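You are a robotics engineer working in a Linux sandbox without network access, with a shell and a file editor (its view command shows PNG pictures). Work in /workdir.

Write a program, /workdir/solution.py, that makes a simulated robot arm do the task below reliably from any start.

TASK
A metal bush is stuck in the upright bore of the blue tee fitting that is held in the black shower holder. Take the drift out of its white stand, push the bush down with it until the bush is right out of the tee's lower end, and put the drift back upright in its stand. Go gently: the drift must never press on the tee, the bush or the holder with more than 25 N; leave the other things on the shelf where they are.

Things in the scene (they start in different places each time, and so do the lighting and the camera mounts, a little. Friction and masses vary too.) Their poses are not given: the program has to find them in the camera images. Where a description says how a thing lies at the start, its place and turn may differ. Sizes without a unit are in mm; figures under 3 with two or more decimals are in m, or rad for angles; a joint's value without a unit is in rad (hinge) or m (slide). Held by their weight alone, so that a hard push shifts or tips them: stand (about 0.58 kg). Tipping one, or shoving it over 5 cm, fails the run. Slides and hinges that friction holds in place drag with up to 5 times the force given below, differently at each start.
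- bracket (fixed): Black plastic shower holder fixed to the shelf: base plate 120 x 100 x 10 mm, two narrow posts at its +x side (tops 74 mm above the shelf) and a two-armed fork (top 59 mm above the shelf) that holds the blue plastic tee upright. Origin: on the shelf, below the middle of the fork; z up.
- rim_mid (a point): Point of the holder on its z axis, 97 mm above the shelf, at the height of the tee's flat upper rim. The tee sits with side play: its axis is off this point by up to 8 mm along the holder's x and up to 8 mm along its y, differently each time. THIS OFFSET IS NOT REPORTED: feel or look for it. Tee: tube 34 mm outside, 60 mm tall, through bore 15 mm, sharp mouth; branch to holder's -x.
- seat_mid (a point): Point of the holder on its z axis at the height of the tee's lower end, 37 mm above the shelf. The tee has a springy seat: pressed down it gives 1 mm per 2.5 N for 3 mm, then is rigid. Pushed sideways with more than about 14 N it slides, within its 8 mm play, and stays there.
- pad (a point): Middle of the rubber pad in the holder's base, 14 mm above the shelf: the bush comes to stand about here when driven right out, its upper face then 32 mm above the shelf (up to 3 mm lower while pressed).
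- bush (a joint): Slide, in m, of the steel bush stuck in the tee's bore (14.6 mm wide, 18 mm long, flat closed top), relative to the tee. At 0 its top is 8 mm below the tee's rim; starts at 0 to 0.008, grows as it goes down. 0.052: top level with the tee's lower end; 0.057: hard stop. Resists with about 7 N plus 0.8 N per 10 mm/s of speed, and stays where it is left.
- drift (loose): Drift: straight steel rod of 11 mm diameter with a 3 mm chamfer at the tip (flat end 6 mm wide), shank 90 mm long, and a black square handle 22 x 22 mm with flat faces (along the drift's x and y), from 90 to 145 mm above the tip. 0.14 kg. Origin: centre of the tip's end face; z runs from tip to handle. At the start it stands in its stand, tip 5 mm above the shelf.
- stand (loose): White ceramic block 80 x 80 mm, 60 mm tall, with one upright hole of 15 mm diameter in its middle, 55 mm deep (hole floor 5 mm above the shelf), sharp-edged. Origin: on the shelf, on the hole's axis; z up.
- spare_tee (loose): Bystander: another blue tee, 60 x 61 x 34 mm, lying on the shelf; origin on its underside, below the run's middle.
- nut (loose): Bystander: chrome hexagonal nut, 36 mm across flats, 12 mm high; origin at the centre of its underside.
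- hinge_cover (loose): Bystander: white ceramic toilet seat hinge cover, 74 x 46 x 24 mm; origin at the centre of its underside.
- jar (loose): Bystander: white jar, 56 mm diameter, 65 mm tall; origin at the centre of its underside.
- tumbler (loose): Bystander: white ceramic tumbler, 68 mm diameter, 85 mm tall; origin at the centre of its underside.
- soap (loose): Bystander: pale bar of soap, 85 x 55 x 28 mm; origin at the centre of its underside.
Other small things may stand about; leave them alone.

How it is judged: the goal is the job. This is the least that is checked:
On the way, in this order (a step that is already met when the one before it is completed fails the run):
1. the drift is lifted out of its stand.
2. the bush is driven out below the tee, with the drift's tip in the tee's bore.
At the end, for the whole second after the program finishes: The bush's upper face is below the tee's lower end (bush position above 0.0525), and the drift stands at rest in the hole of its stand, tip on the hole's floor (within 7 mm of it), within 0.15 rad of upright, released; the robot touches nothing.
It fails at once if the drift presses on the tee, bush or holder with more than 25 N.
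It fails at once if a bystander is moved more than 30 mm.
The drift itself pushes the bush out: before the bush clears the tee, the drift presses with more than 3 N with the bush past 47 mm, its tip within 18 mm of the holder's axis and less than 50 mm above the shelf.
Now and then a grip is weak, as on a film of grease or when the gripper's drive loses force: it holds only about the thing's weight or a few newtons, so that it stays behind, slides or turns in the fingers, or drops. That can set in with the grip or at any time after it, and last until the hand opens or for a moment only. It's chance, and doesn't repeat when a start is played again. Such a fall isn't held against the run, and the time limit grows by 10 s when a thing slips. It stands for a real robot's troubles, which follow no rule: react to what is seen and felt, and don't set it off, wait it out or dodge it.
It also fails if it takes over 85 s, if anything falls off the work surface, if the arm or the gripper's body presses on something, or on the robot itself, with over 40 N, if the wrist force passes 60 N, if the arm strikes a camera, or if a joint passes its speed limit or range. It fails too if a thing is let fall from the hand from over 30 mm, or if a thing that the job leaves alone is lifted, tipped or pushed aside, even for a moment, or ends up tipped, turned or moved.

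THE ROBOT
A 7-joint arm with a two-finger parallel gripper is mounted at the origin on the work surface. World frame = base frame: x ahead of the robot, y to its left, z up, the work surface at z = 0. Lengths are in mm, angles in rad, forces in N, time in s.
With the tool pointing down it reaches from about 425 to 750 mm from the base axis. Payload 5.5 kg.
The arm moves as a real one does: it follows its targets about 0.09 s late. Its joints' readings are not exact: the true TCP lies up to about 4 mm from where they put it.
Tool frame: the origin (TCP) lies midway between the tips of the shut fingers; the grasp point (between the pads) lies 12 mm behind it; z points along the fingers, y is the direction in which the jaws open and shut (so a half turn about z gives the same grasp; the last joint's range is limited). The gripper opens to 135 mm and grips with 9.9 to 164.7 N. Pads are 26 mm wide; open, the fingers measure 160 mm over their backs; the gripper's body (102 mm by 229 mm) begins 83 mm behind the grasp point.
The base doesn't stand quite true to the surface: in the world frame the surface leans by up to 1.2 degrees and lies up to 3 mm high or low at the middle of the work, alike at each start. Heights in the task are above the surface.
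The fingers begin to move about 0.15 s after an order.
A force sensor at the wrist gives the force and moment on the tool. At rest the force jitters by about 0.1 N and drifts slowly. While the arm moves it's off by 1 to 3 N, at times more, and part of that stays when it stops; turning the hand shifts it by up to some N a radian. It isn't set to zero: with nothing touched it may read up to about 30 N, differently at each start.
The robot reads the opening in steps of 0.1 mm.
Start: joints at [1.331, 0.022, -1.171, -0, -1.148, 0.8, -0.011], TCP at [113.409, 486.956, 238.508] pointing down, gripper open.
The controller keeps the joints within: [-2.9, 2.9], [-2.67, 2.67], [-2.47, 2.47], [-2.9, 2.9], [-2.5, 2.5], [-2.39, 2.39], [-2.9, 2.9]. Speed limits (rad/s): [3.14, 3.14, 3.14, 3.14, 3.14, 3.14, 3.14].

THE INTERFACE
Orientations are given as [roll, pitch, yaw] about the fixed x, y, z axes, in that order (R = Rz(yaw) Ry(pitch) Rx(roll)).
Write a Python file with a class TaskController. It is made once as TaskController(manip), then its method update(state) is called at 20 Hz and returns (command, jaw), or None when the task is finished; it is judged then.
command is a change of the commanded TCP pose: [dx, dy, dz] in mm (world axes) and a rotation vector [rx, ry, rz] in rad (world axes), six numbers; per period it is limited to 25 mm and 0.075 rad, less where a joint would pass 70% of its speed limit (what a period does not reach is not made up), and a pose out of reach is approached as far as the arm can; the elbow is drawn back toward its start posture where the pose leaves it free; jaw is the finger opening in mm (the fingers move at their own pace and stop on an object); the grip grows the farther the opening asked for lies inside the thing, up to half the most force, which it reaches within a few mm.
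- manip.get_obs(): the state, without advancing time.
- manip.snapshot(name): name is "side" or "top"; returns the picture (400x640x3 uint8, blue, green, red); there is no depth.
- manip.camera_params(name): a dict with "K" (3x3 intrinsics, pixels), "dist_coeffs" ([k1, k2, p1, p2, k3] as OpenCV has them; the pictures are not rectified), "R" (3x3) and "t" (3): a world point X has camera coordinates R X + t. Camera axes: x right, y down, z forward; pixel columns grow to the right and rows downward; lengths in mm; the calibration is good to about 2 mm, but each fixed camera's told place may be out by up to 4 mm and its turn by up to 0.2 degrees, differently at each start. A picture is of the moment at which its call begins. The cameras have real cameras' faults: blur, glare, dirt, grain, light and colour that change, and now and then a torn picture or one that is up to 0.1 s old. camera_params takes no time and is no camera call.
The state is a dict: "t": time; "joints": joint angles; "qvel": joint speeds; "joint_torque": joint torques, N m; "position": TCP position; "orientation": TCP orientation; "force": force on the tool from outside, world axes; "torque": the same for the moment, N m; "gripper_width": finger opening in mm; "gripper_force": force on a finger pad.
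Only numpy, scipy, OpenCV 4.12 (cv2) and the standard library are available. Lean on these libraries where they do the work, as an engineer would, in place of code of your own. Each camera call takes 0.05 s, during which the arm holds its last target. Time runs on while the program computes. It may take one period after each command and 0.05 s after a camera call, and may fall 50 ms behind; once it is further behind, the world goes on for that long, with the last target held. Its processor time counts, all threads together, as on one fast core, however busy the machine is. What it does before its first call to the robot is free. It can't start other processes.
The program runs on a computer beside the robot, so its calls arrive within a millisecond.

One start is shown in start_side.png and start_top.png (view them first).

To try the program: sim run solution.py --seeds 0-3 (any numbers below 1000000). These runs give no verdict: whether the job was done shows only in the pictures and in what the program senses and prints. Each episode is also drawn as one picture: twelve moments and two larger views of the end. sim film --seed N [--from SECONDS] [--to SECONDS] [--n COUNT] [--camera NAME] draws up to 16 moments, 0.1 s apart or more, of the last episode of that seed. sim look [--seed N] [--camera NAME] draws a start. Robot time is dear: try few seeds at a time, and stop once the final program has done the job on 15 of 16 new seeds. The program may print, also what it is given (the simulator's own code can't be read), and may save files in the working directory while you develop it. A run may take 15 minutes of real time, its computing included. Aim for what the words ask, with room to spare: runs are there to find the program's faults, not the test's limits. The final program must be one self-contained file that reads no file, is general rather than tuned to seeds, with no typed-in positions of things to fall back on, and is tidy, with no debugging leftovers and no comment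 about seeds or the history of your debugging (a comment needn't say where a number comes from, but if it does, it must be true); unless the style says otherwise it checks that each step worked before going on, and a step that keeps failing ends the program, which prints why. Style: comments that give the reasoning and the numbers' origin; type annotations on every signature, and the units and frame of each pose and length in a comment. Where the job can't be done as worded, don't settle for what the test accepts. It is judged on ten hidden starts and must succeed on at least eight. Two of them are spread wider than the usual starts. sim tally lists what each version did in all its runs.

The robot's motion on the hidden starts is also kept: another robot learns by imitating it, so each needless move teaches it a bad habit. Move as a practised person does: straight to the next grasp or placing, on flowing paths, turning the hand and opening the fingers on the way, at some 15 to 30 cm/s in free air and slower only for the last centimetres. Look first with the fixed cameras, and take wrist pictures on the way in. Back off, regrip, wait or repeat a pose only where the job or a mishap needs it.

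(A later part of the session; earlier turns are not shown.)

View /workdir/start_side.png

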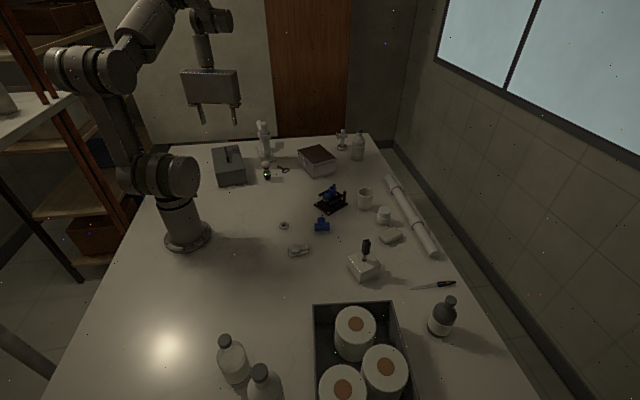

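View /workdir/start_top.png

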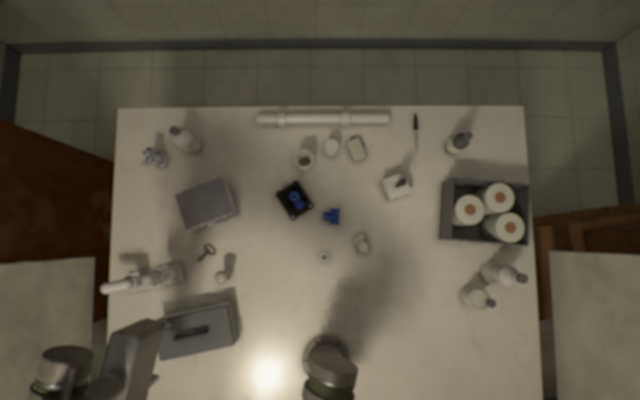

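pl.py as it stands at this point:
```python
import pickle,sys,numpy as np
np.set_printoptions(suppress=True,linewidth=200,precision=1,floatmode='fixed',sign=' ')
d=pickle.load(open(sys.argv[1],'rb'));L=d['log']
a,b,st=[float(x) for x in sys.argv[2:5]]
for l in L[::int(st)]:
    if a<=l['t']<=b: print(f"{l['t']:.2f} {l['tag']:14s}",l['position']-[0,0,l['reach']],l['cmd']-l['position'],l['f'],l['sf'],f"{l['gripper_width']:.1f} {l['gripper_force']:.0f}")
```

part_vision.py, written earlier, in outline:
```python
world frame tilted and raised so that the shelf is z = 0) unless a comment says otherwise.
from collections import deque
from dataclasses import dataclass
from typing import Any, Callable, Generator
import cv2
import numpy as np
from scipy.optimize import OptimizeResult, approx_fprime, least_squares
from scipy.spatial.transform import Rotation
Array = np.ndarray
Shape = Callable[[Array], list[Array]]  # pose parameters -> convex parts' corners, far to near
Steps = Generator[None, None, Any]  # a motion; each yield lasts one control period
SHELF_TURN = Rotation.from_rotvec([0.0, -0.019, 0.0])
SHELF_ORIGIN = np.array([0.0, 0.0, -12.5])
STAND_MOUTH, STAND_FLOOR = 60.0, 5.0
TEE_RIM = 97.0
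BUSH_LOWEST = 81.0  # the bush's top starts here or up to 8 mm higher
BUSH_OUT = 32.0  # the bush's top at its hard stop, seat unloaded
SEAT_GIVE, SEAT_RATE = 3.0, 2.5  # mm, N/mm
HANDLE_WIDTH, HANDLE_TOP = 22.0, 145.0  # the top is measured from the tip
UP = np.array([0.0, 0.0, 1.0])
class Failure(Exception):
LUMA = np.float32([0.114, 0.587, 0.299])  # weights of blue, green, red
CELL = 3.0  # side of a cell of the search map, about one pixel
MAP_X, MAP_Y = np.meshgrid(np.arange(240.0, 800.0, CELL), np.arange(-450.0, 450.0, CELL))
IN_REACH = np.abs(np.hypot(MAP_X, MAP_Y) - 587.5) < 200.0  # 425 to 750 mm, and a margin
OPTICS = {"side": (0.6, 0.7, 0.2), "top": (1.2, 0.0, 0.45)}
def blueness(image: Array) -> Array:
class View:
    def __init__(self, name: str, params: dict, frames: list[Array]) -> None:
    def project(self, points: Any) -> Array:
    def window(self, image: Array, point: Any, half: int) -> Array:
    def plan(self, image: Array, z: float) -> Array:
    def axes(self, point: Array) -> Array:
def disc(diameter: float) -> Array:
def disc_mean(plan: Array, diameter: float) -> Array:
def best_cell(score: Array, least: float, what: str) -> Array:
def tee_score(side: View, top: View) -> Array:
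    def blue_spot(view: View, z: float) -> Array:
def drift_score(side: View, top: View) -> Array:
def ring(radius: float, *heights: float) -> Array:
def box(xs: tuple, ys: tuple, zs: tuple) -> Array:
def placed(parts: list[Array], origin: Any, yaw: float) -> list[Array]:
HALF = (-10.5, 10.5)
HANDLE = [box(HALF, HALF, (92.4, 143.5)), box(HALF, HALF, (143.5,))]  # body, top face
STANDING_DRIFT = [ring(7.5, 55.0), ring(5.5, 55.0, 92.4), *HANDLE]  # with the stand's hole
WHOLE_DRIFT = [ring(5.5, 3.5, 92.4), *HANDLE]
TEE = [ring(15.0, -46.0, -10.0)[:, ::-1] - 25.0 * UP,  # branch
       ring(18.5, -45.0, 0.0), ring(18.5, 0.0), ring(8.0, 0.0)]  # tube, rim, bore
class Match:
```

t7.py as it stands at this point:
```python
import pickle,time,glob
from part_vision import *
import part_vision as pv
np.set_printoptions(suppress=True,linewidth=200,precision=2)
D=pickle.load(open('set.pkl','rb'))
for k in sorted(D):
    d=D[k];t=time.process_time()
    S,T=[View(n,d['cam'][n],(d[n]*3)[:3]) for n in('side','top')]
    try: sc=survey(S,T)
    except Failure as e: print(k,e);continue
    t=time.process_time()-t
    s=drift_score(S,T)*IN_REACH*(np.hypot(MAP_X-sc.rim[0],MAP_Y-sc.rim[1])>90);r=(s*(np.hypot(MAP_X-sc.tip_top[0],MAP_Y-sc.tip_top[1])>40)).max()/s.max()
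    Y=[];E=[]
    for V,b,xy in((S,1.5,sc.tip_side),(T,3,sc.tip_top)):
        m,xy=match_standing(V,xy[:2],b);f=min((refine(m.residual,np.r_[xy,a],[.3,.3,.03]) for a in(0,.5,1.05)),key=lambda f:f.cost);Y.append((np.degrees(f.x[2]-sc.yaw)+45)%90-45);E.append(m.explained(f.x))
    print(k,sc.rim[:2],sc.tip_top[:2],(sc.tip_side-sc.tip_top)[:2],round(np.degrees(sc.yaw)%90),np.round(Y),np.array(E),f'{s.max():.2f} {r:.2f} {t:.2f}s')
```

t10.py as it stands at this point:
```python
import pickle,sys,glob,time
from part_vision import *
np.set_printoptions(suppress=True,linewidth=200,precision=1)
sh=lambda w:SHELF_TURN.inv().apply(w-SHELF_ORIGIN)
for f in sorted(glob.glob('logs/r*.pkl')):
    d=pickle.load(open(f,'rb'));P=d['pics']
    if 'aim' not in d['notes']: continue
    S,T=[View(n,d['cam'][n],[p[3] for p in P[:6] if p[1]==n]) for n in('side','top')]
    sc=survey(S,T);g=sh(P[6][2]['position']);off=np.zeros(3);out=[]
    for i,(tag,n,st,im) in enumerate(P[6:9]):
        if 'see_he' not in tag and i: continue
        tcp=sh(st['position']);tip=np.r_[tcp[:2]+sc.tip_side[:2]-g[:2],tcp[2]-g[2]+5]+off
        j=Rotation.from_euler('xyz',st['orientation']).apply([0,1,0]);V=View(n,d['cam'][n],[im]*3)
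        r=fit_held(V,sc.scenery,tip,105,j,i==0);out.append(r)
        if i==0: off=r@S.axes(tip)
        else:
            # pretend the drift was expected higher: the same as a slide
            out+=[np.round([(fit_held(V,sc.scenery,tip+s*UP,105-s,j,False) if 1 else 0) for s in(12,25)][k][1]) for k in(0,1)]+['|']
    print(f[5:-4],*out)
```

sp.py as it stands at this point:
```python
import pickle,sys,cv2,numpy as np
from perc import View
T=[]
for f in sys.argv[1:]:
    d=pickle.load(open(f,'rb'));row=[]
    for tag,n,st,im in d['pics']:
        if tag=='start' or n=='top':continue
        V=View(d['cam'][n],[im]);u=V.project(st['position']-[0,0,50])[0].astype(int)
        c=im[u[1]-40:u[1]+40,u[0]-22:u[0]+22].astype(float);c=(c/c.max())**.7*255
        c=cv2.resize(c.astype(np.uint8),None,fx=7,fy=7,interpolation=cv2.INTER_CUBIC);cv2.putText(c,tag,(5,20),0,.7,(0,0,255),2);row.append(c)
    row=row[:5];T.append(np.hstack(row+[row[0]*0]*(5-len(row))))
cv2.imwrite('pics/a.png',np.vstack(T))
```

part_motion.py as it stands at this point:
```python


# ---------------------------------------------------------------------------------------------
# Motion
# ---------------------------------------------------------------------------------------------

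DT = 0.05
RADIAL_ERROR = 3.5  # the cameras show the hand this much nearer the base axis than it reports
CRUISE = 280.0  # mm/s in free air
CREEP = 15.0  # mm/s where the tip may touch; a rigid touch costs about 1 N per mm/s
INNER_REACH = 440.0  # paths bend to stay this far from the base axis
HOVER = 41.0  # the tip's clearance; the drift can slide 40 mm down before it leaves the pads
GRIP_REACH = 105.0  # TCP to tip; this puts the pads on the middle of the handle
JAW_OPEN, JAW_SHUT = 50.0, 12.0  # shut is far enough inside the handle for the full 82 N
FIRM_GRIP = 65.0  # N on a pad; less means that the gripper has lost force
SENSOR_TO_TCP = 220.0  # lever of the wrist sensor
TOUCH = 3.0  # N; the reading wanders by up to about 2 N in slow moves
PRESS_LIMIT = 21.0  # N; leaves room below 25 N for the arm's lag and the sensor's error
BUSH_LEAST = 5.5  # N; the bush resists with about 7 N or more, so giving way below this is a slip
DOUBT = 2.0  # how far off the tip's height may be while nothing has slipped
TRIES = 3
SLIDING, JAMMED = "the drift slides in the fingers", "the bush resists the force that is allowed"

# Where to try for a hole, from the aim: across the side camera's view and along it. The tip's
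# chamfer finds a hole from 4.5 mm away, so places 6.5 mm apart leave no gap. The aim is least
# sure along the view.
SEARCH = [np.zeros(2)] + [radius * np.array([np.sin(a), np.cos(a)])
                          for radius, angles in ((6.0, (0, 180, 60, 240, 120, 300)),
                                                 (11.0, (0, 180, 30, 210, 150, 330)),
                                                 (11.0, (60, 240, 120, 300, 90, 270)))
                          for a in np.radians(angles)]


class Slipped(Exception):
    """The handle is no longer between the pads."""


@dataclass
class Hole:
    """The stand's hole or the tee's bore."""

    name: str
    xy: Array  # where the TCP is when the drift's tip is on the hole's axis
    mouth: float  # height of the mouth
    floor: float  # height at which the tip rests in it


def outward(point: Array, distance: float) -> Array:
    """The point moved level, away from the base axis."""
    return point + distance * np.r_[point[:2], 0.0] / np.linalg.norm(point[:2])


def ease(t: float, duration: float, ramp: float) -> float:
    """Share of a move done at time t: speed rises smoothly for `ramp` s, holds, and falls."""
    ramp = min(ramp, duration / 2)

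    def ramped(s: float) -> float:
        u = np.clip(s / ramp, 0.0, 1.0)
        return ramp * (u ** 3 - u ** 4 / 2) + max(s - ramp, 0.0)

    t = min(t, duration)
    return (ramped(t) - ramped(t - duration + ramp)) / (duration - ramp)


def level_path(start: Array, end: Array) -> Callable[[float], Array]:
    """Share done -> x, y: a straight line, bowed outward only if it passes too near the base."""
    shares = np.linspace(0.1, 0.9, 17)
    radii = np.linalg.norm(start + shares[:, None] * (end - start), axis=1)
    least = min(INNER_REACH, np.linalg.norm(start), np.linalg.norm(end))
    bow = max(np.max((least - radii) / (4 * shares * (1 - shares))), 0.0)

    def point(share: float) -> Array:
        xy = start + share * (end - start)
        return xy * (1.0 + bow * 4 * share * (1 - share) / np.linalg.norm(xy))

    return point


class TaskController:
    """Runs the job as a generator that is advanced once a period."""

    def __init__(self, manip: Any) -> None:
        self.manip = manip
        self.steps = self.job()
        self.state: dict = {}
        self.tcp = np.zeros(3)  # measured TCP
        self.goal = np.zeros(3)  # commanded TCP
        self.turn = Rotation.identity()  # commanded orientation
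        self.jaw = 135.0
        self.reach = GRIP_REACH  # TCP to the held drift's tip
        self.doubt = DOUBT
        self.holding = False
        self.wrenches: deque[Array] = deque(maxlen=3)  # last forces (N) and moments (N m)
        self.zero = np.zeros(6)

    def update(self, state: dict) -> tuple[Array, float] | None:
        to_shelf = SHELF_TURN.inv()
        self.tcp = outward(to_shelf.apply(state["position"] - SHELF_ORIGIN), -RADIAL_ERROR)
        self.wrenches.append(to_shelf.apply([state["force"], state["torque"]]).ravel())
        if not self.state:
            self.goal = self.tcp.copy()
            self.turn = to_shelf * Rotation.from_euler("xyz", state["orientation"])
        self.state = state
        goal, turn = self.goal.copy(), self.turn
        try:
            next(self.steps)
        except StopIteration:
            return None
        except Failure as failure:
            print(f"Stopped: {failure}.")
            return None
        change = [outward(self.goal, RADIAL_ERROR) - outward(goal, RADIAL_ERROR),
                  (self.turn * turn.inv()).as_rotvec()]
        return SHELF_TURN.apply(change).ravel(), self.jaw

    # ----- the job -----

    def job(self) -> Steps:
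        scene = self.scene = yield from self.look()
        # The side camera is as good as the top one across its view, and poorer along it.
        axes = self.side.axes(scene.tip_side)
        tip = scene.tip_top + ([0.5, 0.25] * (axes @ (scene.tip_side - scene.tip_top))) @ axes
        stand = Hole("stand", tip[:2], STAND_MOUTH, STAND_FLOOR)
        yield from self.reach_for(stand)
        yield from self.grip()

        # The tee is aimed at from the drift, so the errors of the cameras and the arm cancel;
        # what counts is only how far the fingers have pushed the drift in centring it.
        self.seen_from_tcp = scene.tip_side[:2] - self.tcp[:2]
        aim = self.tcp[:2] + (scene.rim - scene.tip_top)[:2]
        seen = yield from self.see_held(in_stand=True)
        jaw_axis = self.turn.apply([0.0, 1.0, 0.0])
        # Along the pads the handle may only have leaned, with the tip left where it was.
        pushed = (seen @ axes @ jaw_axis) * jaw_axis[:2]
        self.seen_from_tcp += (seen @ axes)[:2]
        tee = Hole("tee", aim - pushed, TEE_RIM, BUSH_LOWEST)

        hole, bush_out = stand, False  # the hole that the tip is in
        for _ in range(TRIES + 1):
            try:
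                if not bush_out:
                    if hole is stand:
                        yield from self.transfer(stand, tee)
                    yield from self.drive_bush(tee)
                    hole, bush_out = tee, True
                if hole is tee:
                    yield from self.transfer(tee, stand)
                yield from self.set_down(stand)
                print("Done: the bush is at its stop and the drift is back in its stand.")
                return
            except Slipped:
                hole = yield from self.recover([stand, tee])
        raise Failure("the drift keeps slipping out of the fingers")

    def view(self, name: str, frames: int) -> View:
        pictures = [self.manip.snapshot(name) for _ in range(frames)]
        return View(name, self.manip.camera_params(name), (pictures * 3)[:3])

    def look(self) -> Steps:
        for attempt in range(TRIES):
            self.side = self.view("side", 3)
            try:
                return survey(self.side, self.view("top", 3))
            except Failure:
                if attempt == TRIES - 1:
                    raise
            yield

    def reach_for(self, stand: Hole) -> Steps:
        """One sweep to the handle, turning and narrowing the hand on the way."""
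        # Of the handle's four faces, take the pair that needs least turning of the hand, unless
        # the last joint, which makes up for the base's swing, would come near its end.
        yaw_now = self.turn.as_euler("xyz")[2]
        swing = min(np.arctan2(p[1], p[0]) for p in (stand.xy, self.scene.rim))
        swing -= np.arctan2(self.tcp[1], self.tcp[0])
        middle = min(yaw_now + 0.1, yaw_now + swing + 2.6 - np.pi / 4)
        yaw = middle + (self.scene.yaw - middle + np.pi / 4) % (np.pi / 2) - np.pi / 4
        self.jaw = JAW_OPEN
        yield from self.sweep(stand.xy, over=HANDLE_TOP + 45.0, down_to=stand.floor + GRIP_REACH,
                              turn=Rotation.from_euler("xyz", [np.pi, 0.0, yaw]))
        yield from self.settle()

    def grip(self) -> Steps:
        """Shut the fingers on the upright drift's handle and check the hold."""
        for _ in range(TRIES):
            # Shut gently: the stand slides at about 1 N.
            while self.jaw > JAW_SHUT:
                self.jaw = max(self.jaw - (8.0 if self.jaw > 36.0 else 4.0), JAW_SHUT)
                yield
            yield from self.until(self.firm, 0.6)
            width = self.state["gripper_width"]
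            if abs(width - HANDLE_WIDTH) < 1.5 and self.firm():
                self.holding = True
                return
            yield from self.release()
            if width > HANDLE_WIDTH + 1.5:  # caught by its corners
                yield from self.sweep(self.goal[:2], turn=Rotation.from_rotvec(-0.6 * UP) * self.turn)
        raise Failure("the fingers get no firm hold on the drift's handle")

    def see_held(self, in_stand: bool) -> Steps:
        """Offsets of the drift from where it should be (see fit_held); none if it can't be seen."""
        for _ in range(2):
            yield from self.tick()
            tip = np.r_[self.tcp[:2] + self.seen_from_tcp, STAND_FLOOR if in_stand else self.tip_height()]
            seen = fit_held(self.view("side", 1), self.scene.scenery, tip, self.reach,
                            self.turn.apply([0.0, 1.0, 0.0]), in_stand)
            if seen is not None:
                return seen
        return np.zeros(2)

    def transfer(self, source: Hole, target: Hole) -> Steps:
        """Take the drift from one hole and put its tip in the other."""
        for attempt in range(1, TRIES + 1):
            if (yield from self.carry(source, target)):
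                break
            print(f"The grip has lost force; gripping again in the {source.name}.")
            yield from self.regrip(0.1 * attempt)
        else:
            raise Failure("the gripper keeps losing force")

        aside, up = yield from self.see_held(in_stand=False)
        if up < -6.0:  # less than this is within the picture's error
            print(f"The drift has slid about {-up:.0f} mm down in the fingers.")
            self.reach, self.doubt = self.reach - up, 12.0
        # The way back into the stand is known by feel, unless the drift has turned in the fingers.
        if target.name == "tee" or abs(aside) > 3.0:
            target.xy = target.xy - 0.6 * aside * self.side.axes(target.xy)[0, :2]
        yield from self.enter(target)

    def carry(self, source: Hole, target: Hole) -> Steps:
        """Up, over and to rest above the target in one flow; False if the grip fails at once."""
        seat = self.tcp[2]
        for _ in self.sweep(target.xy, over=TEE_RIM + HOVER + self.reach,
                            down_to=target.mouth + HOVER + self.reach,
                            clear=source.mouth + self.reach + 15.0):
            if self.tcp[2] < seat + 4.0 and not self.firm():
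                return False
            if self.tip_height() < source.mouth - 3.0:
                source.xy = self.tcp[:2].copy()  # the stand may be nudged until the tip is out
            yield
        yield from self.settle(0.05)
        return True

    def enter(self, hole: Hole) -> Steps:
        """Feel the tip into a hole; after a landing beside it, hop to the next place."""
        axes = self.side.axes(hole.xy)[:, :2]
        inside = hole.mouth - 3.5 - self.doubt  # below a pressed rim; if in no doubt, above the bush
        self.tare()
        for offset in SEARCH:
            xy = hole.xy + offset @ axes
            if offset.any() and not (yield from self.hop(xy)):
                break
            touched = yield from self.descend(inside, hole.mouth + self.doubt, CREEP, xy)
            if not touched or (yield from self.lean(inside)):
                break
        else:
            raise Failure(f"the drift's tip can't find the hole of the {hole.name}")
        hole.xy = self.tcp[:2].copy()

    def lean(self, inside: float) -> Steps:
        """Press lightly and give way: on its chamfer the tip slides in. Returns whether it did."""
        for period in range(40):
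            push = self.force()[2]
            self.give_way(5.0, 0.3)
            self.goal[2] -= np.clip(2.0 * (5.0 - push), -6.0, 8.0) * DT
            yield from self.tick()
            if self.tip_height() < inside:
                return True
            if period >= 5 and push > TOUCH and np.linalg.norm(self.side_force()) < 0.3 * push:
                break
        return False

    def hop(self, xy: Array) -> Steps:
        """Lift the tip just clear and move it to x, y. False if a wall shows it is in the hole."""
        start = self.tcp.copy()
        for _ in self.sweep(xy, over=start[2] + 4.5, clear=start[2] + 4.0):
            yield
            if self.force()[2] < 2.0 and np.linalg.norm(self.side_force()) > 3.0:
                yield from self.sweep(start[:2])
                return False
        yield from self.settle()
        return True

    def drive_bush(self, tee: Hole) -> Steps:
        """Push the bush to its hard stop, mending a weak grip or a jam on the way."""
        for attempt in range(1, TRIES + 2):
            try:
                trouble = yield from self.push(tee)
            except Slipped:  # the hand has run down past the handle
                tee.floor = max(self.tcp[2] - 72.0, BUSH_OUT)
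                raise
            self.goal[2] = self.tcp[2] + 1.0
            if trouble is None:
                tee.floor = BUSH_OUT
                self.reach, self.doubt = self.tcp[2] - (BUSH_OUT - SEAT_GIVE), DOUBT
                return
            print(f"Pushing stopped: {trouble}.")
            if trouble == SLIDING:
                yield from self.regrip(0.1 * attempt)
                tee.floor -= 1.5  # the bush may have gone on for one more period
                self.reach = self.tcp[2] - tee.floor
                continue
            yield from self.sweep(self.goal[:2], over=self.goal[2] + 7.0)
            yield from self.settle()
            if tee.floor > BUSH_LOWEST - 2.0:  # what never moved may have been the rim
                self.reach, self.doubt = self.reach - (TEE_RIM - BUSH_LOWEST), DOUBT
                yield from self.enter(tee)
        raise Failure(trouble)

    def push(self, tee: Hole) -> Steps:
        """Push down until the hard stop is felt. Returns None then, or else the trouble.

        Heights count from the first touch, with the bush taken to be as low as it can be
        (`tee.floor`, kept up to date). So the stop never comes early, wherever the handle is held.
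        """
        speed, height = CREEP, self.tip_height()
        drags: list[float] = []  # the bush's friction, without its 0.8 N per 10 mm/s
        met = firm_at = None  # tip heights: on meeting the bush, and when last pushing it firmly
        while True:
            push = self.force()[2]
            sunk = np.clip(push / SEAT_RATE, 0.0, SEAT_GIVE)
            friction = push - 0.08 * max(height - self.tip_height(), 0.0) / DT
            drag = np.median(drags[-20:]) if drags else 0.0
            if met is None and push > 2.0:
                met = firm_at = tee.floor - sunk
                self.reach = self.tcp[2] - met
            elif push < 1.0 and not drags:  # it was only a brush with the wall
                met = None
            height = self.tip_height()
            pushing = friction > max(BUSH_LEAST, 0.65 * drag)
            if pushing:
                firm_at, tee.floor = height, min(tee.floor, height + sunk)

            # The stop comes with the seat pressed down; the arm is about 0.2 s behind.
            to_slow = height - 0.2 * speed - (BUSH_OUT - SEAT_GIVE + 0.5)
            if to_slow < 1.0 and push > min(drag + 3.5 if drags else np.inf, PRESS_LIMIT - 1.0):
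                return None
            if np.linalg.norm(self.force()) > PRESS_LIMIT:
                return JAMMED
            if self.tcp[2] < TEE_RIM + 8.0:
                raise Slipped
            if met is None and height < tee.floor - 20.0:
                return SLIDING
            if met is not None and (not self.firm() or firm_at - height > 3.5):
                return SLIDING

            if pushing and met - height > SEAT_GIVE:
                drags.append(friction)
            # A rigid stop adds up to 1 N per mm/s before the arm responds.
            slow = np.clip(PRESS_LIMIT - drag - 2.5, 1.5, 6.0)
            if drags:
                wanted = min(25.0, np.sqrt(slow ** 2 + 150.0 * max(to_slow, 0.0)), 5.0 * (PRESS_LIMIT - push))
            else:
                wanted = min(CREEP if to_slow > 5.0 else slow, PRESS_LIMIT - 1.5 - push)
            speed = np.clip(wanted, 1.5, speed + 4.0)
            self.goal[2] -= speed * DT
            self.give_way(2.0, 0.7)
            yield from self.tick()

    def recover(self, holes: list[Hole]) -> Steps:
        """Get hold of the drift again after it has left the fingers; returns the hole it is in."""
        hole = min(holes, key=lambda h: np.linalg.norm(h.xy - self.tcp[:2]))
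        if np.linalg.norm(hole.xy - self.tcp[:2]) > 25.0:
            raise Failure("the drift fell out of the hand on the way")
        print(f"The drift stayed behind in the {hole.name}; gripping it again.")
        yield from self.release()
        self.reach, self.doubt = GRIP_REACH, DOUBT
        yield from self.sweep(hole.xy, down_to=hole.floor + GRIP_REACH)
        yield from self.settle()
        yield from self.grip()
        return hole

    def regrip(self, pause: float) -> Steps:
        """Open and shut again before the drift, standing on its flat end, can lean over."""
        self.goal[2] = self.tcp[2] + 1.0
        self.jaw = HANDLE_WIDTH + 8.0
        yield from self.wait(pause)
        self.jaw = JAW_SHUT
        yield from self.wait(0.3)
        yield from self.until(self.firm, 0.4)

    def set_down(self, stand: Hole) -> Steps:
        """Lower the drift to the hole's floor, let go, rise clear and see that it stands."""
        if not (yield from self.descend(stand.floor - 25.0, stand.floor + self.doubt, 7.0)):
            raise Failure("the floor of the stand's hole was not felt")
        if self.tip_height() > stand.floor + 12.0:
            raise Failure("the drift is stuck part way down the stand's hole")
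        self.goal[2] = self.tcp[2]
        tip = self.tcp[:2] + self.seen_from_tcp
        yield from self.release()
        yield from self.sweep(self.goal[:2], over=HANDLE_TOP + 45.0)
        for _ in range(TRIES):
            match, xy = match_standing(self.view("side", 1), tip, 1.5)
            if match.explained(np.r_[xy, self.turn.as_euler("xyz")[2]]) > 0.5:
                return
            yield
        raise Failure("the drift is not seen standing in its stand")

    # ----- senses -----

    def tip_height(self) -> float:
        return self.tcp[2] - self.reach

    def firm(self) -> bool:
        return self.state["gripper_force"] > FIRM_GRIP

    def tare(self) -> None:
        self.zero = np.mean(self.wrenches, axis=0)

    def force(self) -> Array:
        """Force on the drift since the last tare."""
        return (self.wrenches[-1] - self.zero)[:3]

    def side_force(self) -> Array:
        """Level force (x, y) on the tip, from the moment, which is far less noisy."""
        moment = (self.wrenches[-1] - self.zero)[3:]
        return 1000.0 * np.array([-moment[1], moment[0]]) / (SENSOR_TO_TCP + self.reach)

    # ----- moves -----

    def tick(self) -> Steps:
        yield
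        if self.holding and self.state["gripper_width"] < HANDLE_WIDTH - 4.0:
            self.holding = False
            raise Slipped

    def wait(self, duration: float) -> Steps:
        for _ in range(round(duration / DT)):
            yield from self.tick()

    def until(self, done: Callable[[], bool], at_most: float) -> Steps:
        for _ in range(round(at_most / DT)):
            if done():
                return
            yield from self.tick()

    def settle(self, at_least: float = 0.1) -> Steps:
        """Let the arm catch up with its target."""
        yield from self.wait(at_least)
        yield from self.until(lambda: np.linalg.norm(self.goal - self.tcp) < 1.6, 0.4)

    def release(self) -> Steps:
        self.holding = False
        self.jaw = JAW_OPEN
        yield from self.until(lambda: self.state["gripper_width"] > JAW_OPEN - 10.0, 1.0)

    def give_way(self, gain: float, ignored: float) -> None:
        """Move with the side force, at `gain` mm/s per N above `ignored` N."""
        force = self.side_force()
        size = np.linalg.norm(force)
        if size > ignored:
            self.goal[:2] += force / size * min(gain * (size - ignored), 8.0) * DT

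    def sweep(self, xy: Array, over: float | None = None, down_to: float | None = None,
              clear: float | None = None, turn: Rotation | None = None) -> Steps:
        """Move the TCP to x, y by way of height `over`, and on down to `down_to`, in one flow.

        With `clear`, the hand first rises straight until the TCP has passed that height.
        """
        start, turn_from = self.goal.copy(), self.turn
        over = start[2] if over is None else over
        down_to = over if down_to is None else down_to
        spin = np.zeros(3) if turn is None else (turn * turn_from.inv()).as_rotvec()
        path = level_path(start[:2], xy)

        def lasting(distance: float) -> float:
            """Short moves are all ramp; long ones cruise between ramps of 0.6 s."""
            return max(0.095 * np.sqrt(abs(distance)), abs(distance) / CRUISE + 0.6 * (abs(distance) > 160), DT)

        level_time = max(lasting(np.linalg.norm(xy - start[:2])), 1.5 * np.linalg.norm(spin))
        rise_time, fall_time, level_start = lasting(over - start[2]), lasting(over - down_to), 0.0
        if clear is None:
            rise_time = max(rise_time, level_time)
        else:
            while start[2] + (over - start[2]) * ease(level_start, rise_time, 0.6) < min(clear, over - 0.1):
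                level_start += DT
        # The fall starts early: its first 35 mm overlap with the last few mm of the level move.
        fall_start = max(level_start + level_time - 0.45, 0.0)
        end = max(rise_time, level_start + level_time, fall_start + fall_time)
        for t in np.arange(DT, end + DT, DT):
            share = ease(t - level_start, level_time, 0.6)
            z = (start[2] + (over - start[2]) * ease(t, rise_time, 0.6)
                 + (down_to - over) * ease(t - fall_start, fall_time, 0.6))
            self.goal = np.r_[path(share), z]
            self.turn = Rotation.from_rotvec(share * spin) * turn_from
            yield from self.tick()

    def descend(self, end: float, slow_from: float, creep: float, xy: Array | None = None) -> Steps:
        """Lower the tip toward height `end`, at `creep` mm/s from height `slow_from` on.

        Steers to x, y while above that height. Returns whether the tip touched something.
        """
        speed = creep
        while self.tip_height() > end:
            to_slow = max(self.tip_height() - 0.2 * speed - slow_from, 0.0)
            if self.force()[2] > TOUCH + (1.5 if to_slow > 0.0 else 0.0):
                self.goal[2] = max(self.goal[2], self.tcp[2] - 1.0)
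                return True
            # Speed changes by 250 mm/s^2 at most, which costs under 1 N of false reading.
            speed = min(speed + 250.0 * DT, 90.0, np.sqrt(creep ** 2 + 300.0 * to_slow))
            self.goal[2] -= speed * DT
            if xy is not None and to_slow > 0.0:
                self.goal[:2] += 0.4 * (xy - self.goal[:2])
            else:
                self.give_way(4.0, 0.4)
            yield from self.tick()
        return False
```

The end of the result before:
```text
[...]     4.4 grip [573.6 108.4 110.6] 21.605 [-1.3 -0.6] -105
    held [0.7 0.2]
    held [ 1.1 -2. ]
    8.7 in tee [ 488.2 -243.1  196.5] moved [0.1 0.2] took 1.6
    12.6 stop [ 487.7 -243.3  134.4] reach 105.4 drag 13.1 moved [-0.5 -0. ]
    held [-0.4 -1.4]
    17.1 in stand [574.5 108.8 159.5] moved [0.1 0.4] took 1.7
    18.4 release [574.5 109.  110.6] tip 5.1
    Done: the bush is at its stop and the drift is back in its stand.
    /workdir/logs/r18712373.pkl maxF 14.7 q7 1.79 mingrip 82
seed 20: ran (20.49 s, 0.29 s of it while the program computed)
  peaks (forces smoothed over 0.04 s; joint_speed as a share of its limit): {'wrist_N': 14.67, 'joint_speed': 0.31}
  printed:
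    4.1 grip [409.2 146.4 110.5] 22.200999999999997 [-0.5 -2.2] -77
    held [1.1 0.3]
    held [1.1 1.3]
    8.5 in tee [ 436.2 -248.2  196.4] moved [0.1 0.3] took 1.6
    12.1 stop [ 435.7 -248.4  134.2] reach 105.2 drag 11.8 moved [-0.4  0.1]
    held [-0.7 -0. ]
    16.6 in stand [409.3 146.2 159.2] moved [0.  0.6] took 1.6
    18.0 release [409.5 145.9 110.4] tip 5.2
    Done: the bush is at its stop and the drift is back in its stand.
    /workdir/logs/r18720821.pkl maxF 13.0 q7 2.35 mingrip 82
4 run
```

```bash
cd /workdir; python3 pl.py logs/r18727917.pkl 3 7.6 1 | cut -c1-200 | awk '{print $1,$2,$(NF-1),$NF}' | uniq -f1 | tr '\n' ';'; echo; python3 pl.py logs/r18724806.pkl 4.7 6.4 1
cat > t11.py <<'E'
import pickle,sys,glob
from part_vision import *
np.set_printoptions(suppress=True,linewidth=200,precision=2)
T_=[]
for f in sorted(glob.glob('logs/r*.pkl')):
    d=pickle.load(open(f,'rb'));P=d['pics']
    S,T=[View(n,d['cam'][n],[p[3] for p in P[:6] if p[1]==n]) for n in('side','top')]
    sc=survey(S,T);w=[l['gripper_width'] for l in d['log'] if l['gripper_force']>70][:3]
    row=[]
    for V,h in((S,14),(T,9)):
        u=V.project(sc.tip_top+110*UP)[0];c=cv2.getRectSubPix(V.light,(2*h,2*h),tuple(u));c=cv2.resize(c/c.max(),(200,200),interpolation=cv2.INTER_CUBIC);row.append((c.clip(0,1)*255).astype(np.uint8))
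    a=S.axes(sc.tip_top)[1];rel=(np.degrees(sc.yaw-np.arctan2(a[1],a[0]))+45)%90-45
    im=np.hstack(row);cv2.putText(im,f'{f[7:11]} rel{rel:.0f} abs{np.degrees(sc.yaw)%90:.0f} w{w[0]:.1f}',(5,15),0,.6,0,2);T_.append(im)
T_+=[T_[0]*0]*(-len(T_)%4)
cv2.imwrite('pics/a.png',np.vstack([np.hstack(T_[i:i+4]) for i in range(0,len(T_),4)]))
E
python3 t11.py
```

View /workdir/pics/a.png

```text
3.03 reach_/sweep 50.1 0;3.23 reach_/settle/wait 50.1 0;3.33 grip 50.1 0;3.53 grip 46.0 0;3.58 grip 39.5 0;3.63 grip 33.5 0;3.68 grip 28.8 0;3.73 grip/until 24.7 13;3.78 grip/releas/until 23.5 82;3.98 grip/releas/until 27.9 0;4.03 grip/releas/until 36.1 0;4.08 grip/sweep 44.4 0;4.13 grip/sweep 48.1 0;4.18 grip/sweep 49.3 0;4.23 grip/sweep 49.8 0;4.28 grip/sweep 49.9 0;4.38 grip/sweep 50.1 0;5.03 grip 50.1 0;5.23 grip 46.0 0;5.28 grip 39.5 0;5.33 grip 33.5 0;5.38 grip 29.2 58;5.43 grip/releas/until 28.6 82;5.63 grip/releas/until 32.9 0;5.68 grip/sweep 41.1 0;5.73 grip/sweep 46.9 0;5.78 grip/sweep 48.9 0;5.83 grip/sweep 49.6 0;5.88 grip/sweep 49.9 0;6.03 grip/sweep 50.1 0;6.58 grip 50.1 0;6.78 grip 46.0 0;6.83 grip 39.5 0;6.88 grip 33.5 0;6.93 grip 28.8 0;6.98 grip/until 24.6 8;7.03 see_he 23.2 78;7.08 transf/carry 23.2 78;
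4.73 grip           [ 478.9 -156.4    5.7] [-0.3 -0.3 -0.7] [ 5.6  0.8 -1.8] [-0.5 -0.1] 28.8 0
4.78 grip/until     [ 478.9 -156.4    5.6] [-0.3 -0.3 -0.6] [ 5.7  0.7 -2.0] [-0.6 -0.2] 24.6 0
4.83 see_he         [ 479.0 -156.5    5.6] [-0.3 -0.3 -0.6] [ 5.9  0.2 -1.6] [-0.6 -0.6] 21.8 81
4.88 transf/carry   [ 479.0 -156.5    5.6] [-0.4 -0.3 -0.6] [ 5.6  0.4 -1.8] [-0.8 -0.5] 21.8 81
4.98 transf/carry   [ 479.0 -156.5    5.6] [-0.4 -0.3  0.1] [ 5.3  0.4 -1.9] [-0.8 -0.4] 21.8 81
5.03 transf/carry   [ 479.1 -156.5    5.6] [-0.4 -0.3  1.7] [ 5.6  0.7 -2.4] [-0.4 -0.1] 21.8 67
5.08 transf/regrip/wait [ 479.1 -156.5    5.6] [-0.4 -0.3  1.0] [ 5.9  0.8 -2.4] [-0.3 -0.1] 21.8 60
5.13 transf/regrip/wait [ 479.1 -156.5    5.6] [-0.4 -0.3  1.0] [ 5.7  0.8 -2.5] [-0.4 -0.1] 21.8 60
5.18 transf/regrip/wait [ 479.1 -156.5    5.6] [-0.4 -0.3  1.0] [ 5.8  0.6 -2.4] [-0.3 -0.1] 21.8 60
5.23 transf/regrip/wait [ 479.1 -156.5    5.6] [-0.4 -0.3  1.0] [ 5.8  0.9 -2.5] [-0.4 -0.1] 21.8 60
5.28 transf/regrip/wait [ 479.1 -156.5    5.6] [-0.4 -0.3  1.0] [ 5.7  0.8 -1.9] [-0.5 -0.2] 25.8 0
5.33 transf/regrip/wait [ 479.1 -156.5    5.6] [-0.4 -0.3  1.0] [ 5.4  0.8 -2.1] [-0.5 -0.2] 28.5 0
5.38 transf/regrip/wait [ 479.1 -156.5    5.7] [-0.4 -0.3  1.0] [ 5.6  0.5 -2.1] [-0.5 -0.2] 25.2 0
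5.43 transf/regrip/wait [ 479.1 -156.5    5.6] [-0.4 -0.3  1.0] [ 5.1  1.0 -1.4] [-0.7 -0.2] 21.6 82
5.48 transf/carry   [ 479.1 -156.5    5.7] [-0.4 -0.3  1.1] [ 5.5  0.6 -1.5] [-0.6 -0.2] 21.6 82
5.53 transf/carry   [ 479.1 -156.5    5.7] [-0.4 -0.3  1.7] [ 5.6  0.8 -1.6] [-0.7 -0.2] 21.6 82
5.58 transf/carry   [ 479.1 -156.5    5.6] [-0.4 -0.3  3.4] [ 5.3  1.0 -1.7] [-0.7 -0.2] 21.6 82
5.63 transf/carry   [ 479.1 -156.5    5.7] [-0.4 -0.3  6.3] [ 6.3  0.4 -2.2] [-0.0 -0.4] 21.6 82
5.68 transf/carry   [ 478.6 -156.3    6.2] [ 0.1 -0.5 10.2] [ 5.5  0.7 -5.5] [ 0.3 -0.5] 21.6 82
5.73 transf/carry   [ 478.7 -156.3    8.2] [-0.1 -0.4 14.3] [ 5.3  1.2 -4.8] [-0.7 -0.2] 21.6 82
5.78 transf/carry   [ 479.4 -156.6   11.7] [-0.7 -0.2 18.7] [ 5.7  0.7 -5.2] [-0.4 -0.3] 21.6 82
5.83 transf/carry   [ 479.8 -156.7   16.5] [-1.1 -0.1 23.1] [ 5.6  1.2 -5.3] [-0.4 -0.3] 21.6 82
5.88 transf/carry   [ 479.3 -156.5   22.7] [-0.7 -0.3 27.4] [ 5.6  0.8 -5.6] [-0.5 -0.2] 21.6 82
5.93 transf/carry   [ 478.9 -156.3   31.0] [-0.2 -0.5 30.7] [ 5.2  0.4 -4.3] [-0.4 -0.3] 21.6 82
5.98 transf/carry   [ 479.1 -156.3   40.9] [-0.4 -0.5 32.8] [ 6.3  1.4 -3.8] [-0.5 -0.2] 21.6 82
6.03 transf/carry   [ 479.3 -156.3   51.7] [-0.7 -0.5 33.9] [ 5.9  1.3 -3.9] [-0.5 -0.2] 21.6 82
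6.08 transf/carry   [ 479.6 -156.3   63.4] [-0.9 -0.3 33.6] [ 5.1  1.1 -2.9] [-0.5 -0.2] 21.6 82
6.13 transf/carry   [ 479.7 -156.3   75.4] [-0.9  0.3 31.9] [ 5.5  0.7 -3.7] [-0.5 -0.2] 21.6 82
6.18 transf/carry   [ 479.9 -156.3   87.5] [-0.8  1.8 28.7] [ 5.9  1.6 -3.5] [-0.5 -0.2] 21.6 82
6.23 transf/carry   [ 480.1 -156.3   99.2] [-0.5  4.7 24.4] [ 6.2  0.7 -2.5] [-0.5 -0.2] 21.6 82
6.28 transf/carry   [ 480.2 -156.3  109.8] [  0.2   9.0  19.5] [ 5.4 -0.8 -2.7] [-0.7 -0.8] 21.6 82
6.33 transf/carry   [ 480.4 -155.0  119.0] [  1.0  13.8  14.5] [ 6.0 -0.7 -2.0] [-0.6 -0.7] 21.6 82
6.38 transf/carry   [ 481.0 -152.1  126.2] [  1.9  18.5   9.9] [ 5.4 -1.3 -2.3] [-0.6 -0.8] 21.6 82
```

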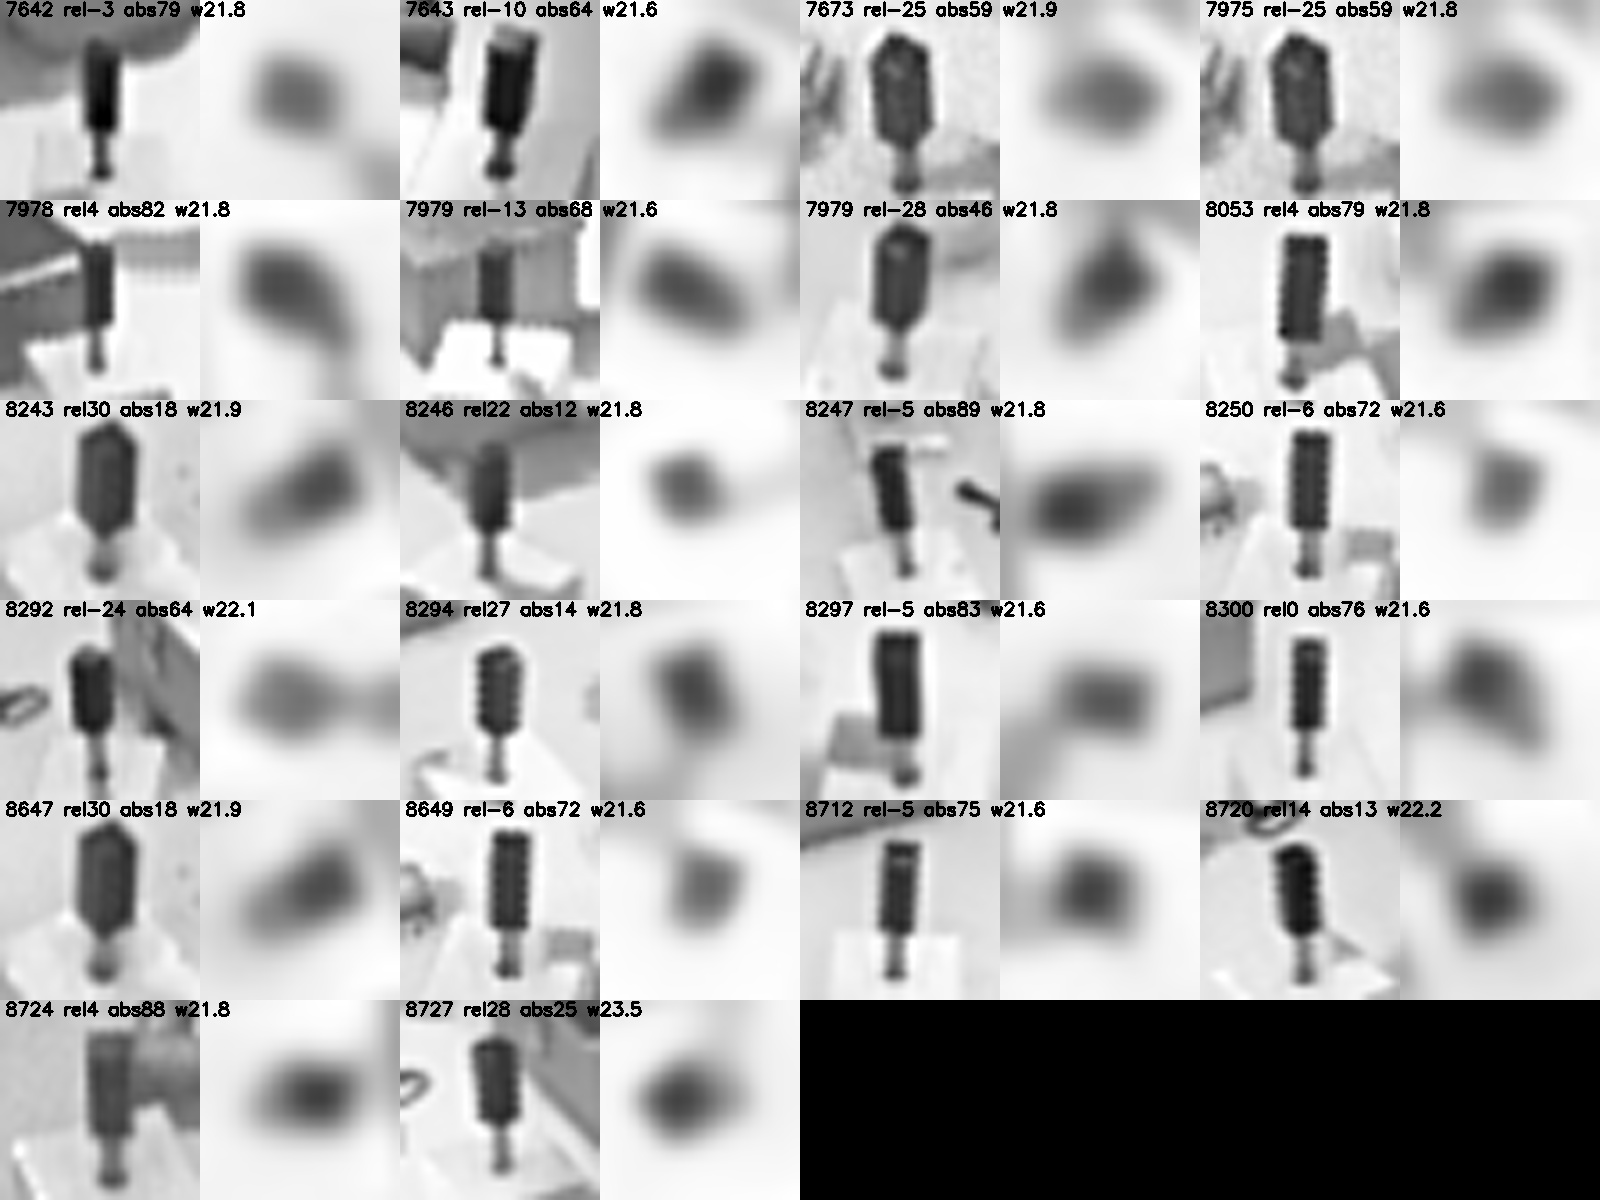

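```bash
cd /workdir; python3 - <<'E'
def rep(a,b):
    global s
    assert s.count(a)==1,(s.count(a),a)
    s=s.replace(a,b)
s=open('part_motion.py').read()
rep("FIRM_GRIP = 65.0","FIRM_GRIP = 72.0")
rep('''            if abs(width - HANDLE_WIDTH) < 1.5 and self.firm():''','''            cocked = width > HANDLE_WIDTH + 4.0  # a handle within 0.2 rad of square holds well
            if width > HANDLE_WIDTH - 2.0 and not cocked and self.firm():''')
rep('''            if width > HANDLE_WIDTH + 1.5:  # caught by its corners
                yield from self.sweep(self.goal[:2], turn=Rotation.from_rotvec(-0.6 * UP) * self.turn)''','''            if cocked:  # turn by 45 degrees, the way that eases the last joint
                spin = -np.pi / 4 * np.sign(self.state["joints"][6]) * JOINT7_AXIS
                yield from self.sweep(self.goal[:2], turn=Rotation.from_rotvec(spin) * self.turn)''')
a=s.index("        hole, bush_out = stand, False");b=s.index("    def view(")
s=s[:a]+'''        hole, bush_out = stand, False  # the hole that the tip is in
        for _ in range(TRIES + 1):
            try:
                if not bush_out:
                    if hole is stand:
                        yield from self.transfer(stand, tee)
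                    yield from self.drive_bush(tee)
                    bush_out = True
                yield from self.transfer(tee, stand)
                yield from self.descend(stand.floor - 6.0 - self.doubt, stand.floor + self.doubt, 7.0)
                break
            except Slipped:
                hole = min(stand, tee, key=lambda h: np.linalg.norm(h.xy - self.tcp[:2]))
            if np.linalg.norm(hole.xy - self.tcp[:2]) > 25.0:
                raise Failure("the drift fell out of the hand on the way")
            print(f"The drift slipped out of the fingers at the {hole.name}.")
            if bush_out and hole is stand:
                break
            yield from self.grip_again(hole)
        else:
            raise Failure("the drift keeps slipping out of the fingers")
        yield from self.let_go()
        print("Done: the bush is at its stop and the drift is back in its stand.")

'''+s[b:]
a=s.index("    def recover(");b=s.index("    def regrip(")
s=s[:a]+'''    def grip_again(self, hole: Hole) -> Steps:
        """Go back to the handle of a drift that was left standing in a hole."""
        yield from self.release()
        self.reach, self.doubt = GRIP_REACH, DOUBT
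        yield from self.sweep(hole.xy, down_to=hole.floor + GRIP_REACH)
        yield from self.settle()
        yield from self.grip()

'''+s[b:]
a=s.index("    def set_down(");b=s.index("        tip = self.tcp[:2] + self.seen_from_tcp\n        yield from self.release()")
s=s[:a]+'''    def let_go(self) -> Steps:
        """Open the hand, rise clear and see that the drift stands in its stand."""
        self.goal[2] = self.tcp[2]
'''+s[b:]
rep('''                self.goal[2] = max(self.goal[2], self.tcp[2] - 1.0)
                return True''','''                self.goal[2] = max(self.goal[2], self.tcp[2] - 1.0)
                if to_slow > 0.0:  # earlier than expected: a real touch outlasts the arm's jolt
                    yield from self.wait(0.3)
                    speed = 0.0
                if to_slow == 0.0 or self.force()[2] > 2.0:
                    return True''')
rep("        yield from self.settle(0.05)\n","        yield from self.settle()\n")
rep("def settle(self, at_least: float = 0.1)","def settle(self)");rep("self.wait(at_least)","self.wait(0.1)")
open('part_motion.py','w').write(s)
E
python3 - <<'E'
import pickle,numpy as np
L=pickle.load(open('/workdir/logs/r18727917.pkl','rb'))['log']
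for l in L[60:130:10]: print(l['t'],l['joints'].round(2),l['orientation'].round(2))
E
for s in $(seq 122 300); do for c in side top; do f=$(sim look --seed $s --camera $c | awk '{print $2}'); mv $f looks/${c}_$s.png; done; done; python3 reg.py | wc -l
cat > t7.py <<'E'
import pickle,time,glob
from multiprocessing import Pool
import part_vision as pv
from part_vision import *
np.set_printoptions(suppress=True,linewidth=200,precision=2)
D=pickle.load(open('set.pkl','rb'))
def job(k):
    d=D[k]
    S,T=[View(n,d['cam'][n],(d[n]*3)[:3]) for n in('side','top')]
    try: sc=survey(S,T)
    except Failure as e: return k,str(e)
    s=drift_score(S,T)*IN_REACH*(np.hypot(MAP_X-sc.rim[0],MAP_Y-sc.rim[1])>90);s2=s*(np.hypot(MAP_X-sc.tip_top[0],MAP_Y-sc.tip_top[1])>30);r=s2.max()/s.max()
    t=tee_score(S,T)*IN_REACH;rt=(t*(np.hypot(MAP_X-sc.rim[0],MAP_Y-sc.rim[1])>50)).max()/t.max()
    E=[]
    if r>.65:
      for g in(sc.tip_top[:2],best_cell(s2,0,'')):
        q=[]
        for V,b in((S,1.5),(T,3)):
            m,xy=match_standing(V,g,b);E.append(max(m.explained(np.r_[xy,a]) for a in(0,.5,1.05)));q.append(xy)
        E+=list(g)+list(q[0]-q[1])
    return k,r,rt,s.max(),t.max(),np.array(E),sc.tip_side-sc.tip_top,sc.tip_top,sc.rim
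R=Pool(4).map(job,sorted(D))
for r in R:
    if len(r)==2 or r[1]>.65 or r[2]>.55 or abs(r[6][0])>6 or abs(r[6][1]+5)>7: print(r[0],*[np.round(x,2) if not isinstance(x,str) else x for x in r[1:7]])
R=[r for r in R if len(r)>2];print(min(r[3] for r in R),min(r[4] for r in R))
for i in(7,8):
    P=np.array([r[i] for r in R]);print(P.min(0),P.max(0),np.hypot(*P.T[:2]).min(),np.hypot(*P.T[:2]).max())
E
OMP_NUM_THREADS=1 python3 t7.py
```

```text
3.6833 [ 0.46  0.03 -1.44 -0.01 -1.09  0.57 -1.54] [-3.12 -0.01 -1.14]
4.1833 [ 0.46  0.03 -1.44 -0.01 -1.09  0.57 -1.54] [-3.12 -0.01 -1.14]
4.6833 [ 0.46  0.03 -1.44 -0.01 -1.09  0.57 -1.16] [-3.12  0.   -1.52]
5.1833 [ 0.46  0.03 -1.44 -0.01 -1.09  0.57 -0.94] [-3.12  0.   -1.74]
5.6833 [ 0.46  0.03 -1.44 -0.01 -1.09  0.57 -0.94] [-3.12  0.   -1.74]
6.1833 [ 0.46  0.03 -1.44 -0.01 -1.09  0.57 -0.68] [-3.12  0.01 -2.  ]
6.6833 [ 0.46  0.03 -1.44 -0.01 -1.09  0.57 -0.34] [-3.13  0.01 -2.34]
5
3 0.67 0.22 0.76 0.32 [  0.97   0.99 531.47 121.32   6.22  -5.76   0.66   0.97 531.    66.    -2.92   5.34] [ 6.28 -5.76  0.  ]
13 0.74 0.14 0.72 0.35 [  0.98   1.   444.29 249.17   3.34  -3.77   0.97   0.93 444.   216.     5.47  26.45] [ 3.47 -4.13  0.  ]
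32 0.79 0.14 0.56 0.39 [  0.89   0.99 545.62 211.08   1.57  -4.27   0.17   0.82 540.   144.    -0.49  -0.47] [ 1.38 -5.89  0.  ]
37 0.73 0.15 0.62 0.35 [  0.98   0.99 453.11 260.19   1.92  -4.36   0.98   0.87 456.   225.    -1.58  34.79] [ 1.93 -4.2   0.  ]
44 0.44 0.57 0.83 0.27 [] [ 2.04 -4.86  0.  ]
74 0.68 0.31 0.64 0.33 [  0.91   0.98 538.1  252.99   3.77  -6.3   -0.04   0.94 534.   186.    -6.82  -2.8 ] [ 4.43 -4.97  0.  ]
86 0.82 0.42 0.32 0.3 [   0.96    0.99  533.44 -130.9     0.36   -4.66    0.27    0.94  642.     42.      3.95   -3.45] [ 0.53 -3.71  0.  ]
89 0.79 0.15 0.52 0.33 [  0.96   0.99 496.9  176.61   5.06  -0.07   0.66   0.88 474.   342.   -10.52  -6.61] [ 4.76 -0.11  0.  ]
96 0.74 0.27 0.63 0.39 [   0.94    0.98  503.44 -154.46    3.07   -1.79    0.75    0.92  489.    345.    -14.54    0.8 ] [ 2.84 -0.81  0.  ]
130 0.53 0.27 0.93 0.36 [] [6.   7.81 0.  ]
139 0.69 0.23 0.69 0.44 [   0.96    0.99  656.25 -233.76    0.53   -3.73    0.38    0.86  516.     21.      0.26    0.55] [ 0.5  -3.64  0.  ]
143 0.36 0.34 0.81 0.48 [] [ -6.41 -12.06   0.  ]
151 0.83 0.29 0.43 0.25 [  0.97   1.   431.28 213.72   3.34  -2.61   0.65   0.87 306.   285.    13.83 -11.45] [ 3.41 -2.94  0.  ]
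158 0.8 0.22 0.6 0.32 [  0.97   0.99 470.11 254.6    1.48  -4.4    0.97   0.83 468.   222.     3.87  29.47] [ 1.81 -5.14  0.  ]
163 0.67 0.45 0.65 0.4 [   0.97    0.99  651.24  -91.48    1.73   -5.3     0.68    0.84  639.   -132.      5.18    3.37] [ 1.41 -4.73  0.  ]
182 0.27 0.17 0.88 0.34 [] [ 7.71 -6.28  0.  ]
210 0.43 0.12 1.04 0.54 [] [ 6.12 -5.77  0.  ]
212 0.76 0.22 0.76 0.34 [  0.94   0.99 595.67 216.46   2.41  -3.75   0.69   0.75 471.   372.    -1.52  -6.75] [ 2.09 -4.11  0.  ]
216 0.91 0.33 0.64 0.4 [  0.84   0.99 474.96 -85.62   7.41  -3.95   0.72   0.93 480.   321.   -11.21 -16.93] [ 7.94 -3.79  0.  ]
223 0.7 0.16 0.79 0.4 [  0.97   0.99 479.35 161.22   2.11  -5.95   0.54   0.75 477.    99.    -5.07  -1.34] [ 2.27 -6.55  0.  ]
225 0.9 0.2 0.4 0.48 [   0.92    0.97  557.92 -183.79   -1.67   -6.07    0.36    0.8   294.    309.      0.84   -3.98] [-2.02 -5.05  0.  ]
235 0.69 0.13 0.47 0.26 [  0.96   0.99 660.6   77.67   7.33  -5.48   0.3    0.95 303.   300.     1.95  -0.75] [ 6.35 -6.64  0.  ]
241 0.66 0.3 0.58 0.27 [  0.86   0.99 527.12 193.26  -1.8   -5.24   0.2    0.76 516.   129.    -5.31  -0.15] [-2.2  -6.12  0.  ]
244 0.68 0.24 0.72 0.44 [  0.96   0.99 563.95 123.7    1.46  -4.07   0.64   0.79 555.    66.     2.21   0.75] [ 1.33 -3.87  0.  ]
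254 0.81 0.11 0.35 0.31 [  0.98   0.99 486.83  74.     0.57  -7.71   0.49   0.85 297.   312.     2.38  -5.  ] [ 0.48 -7.65  0.  ]
274 0.43 0.56 0.69 0.25 [] [ 1.18 -5.16  0.  ]
297 0.44 0.17 0.7 0.38 [] [1.21 8.61 0.  ]
0.3161961 0.17040995
[ 321.76 -316.91    5.  ] [711.71 309.33   5.  ] 425.15539361749023 716.6558827108682
[ 353.   -303.42   97.  ] [714.95 303.4   97.  ] 424.773256266953 718.3509387426253
```

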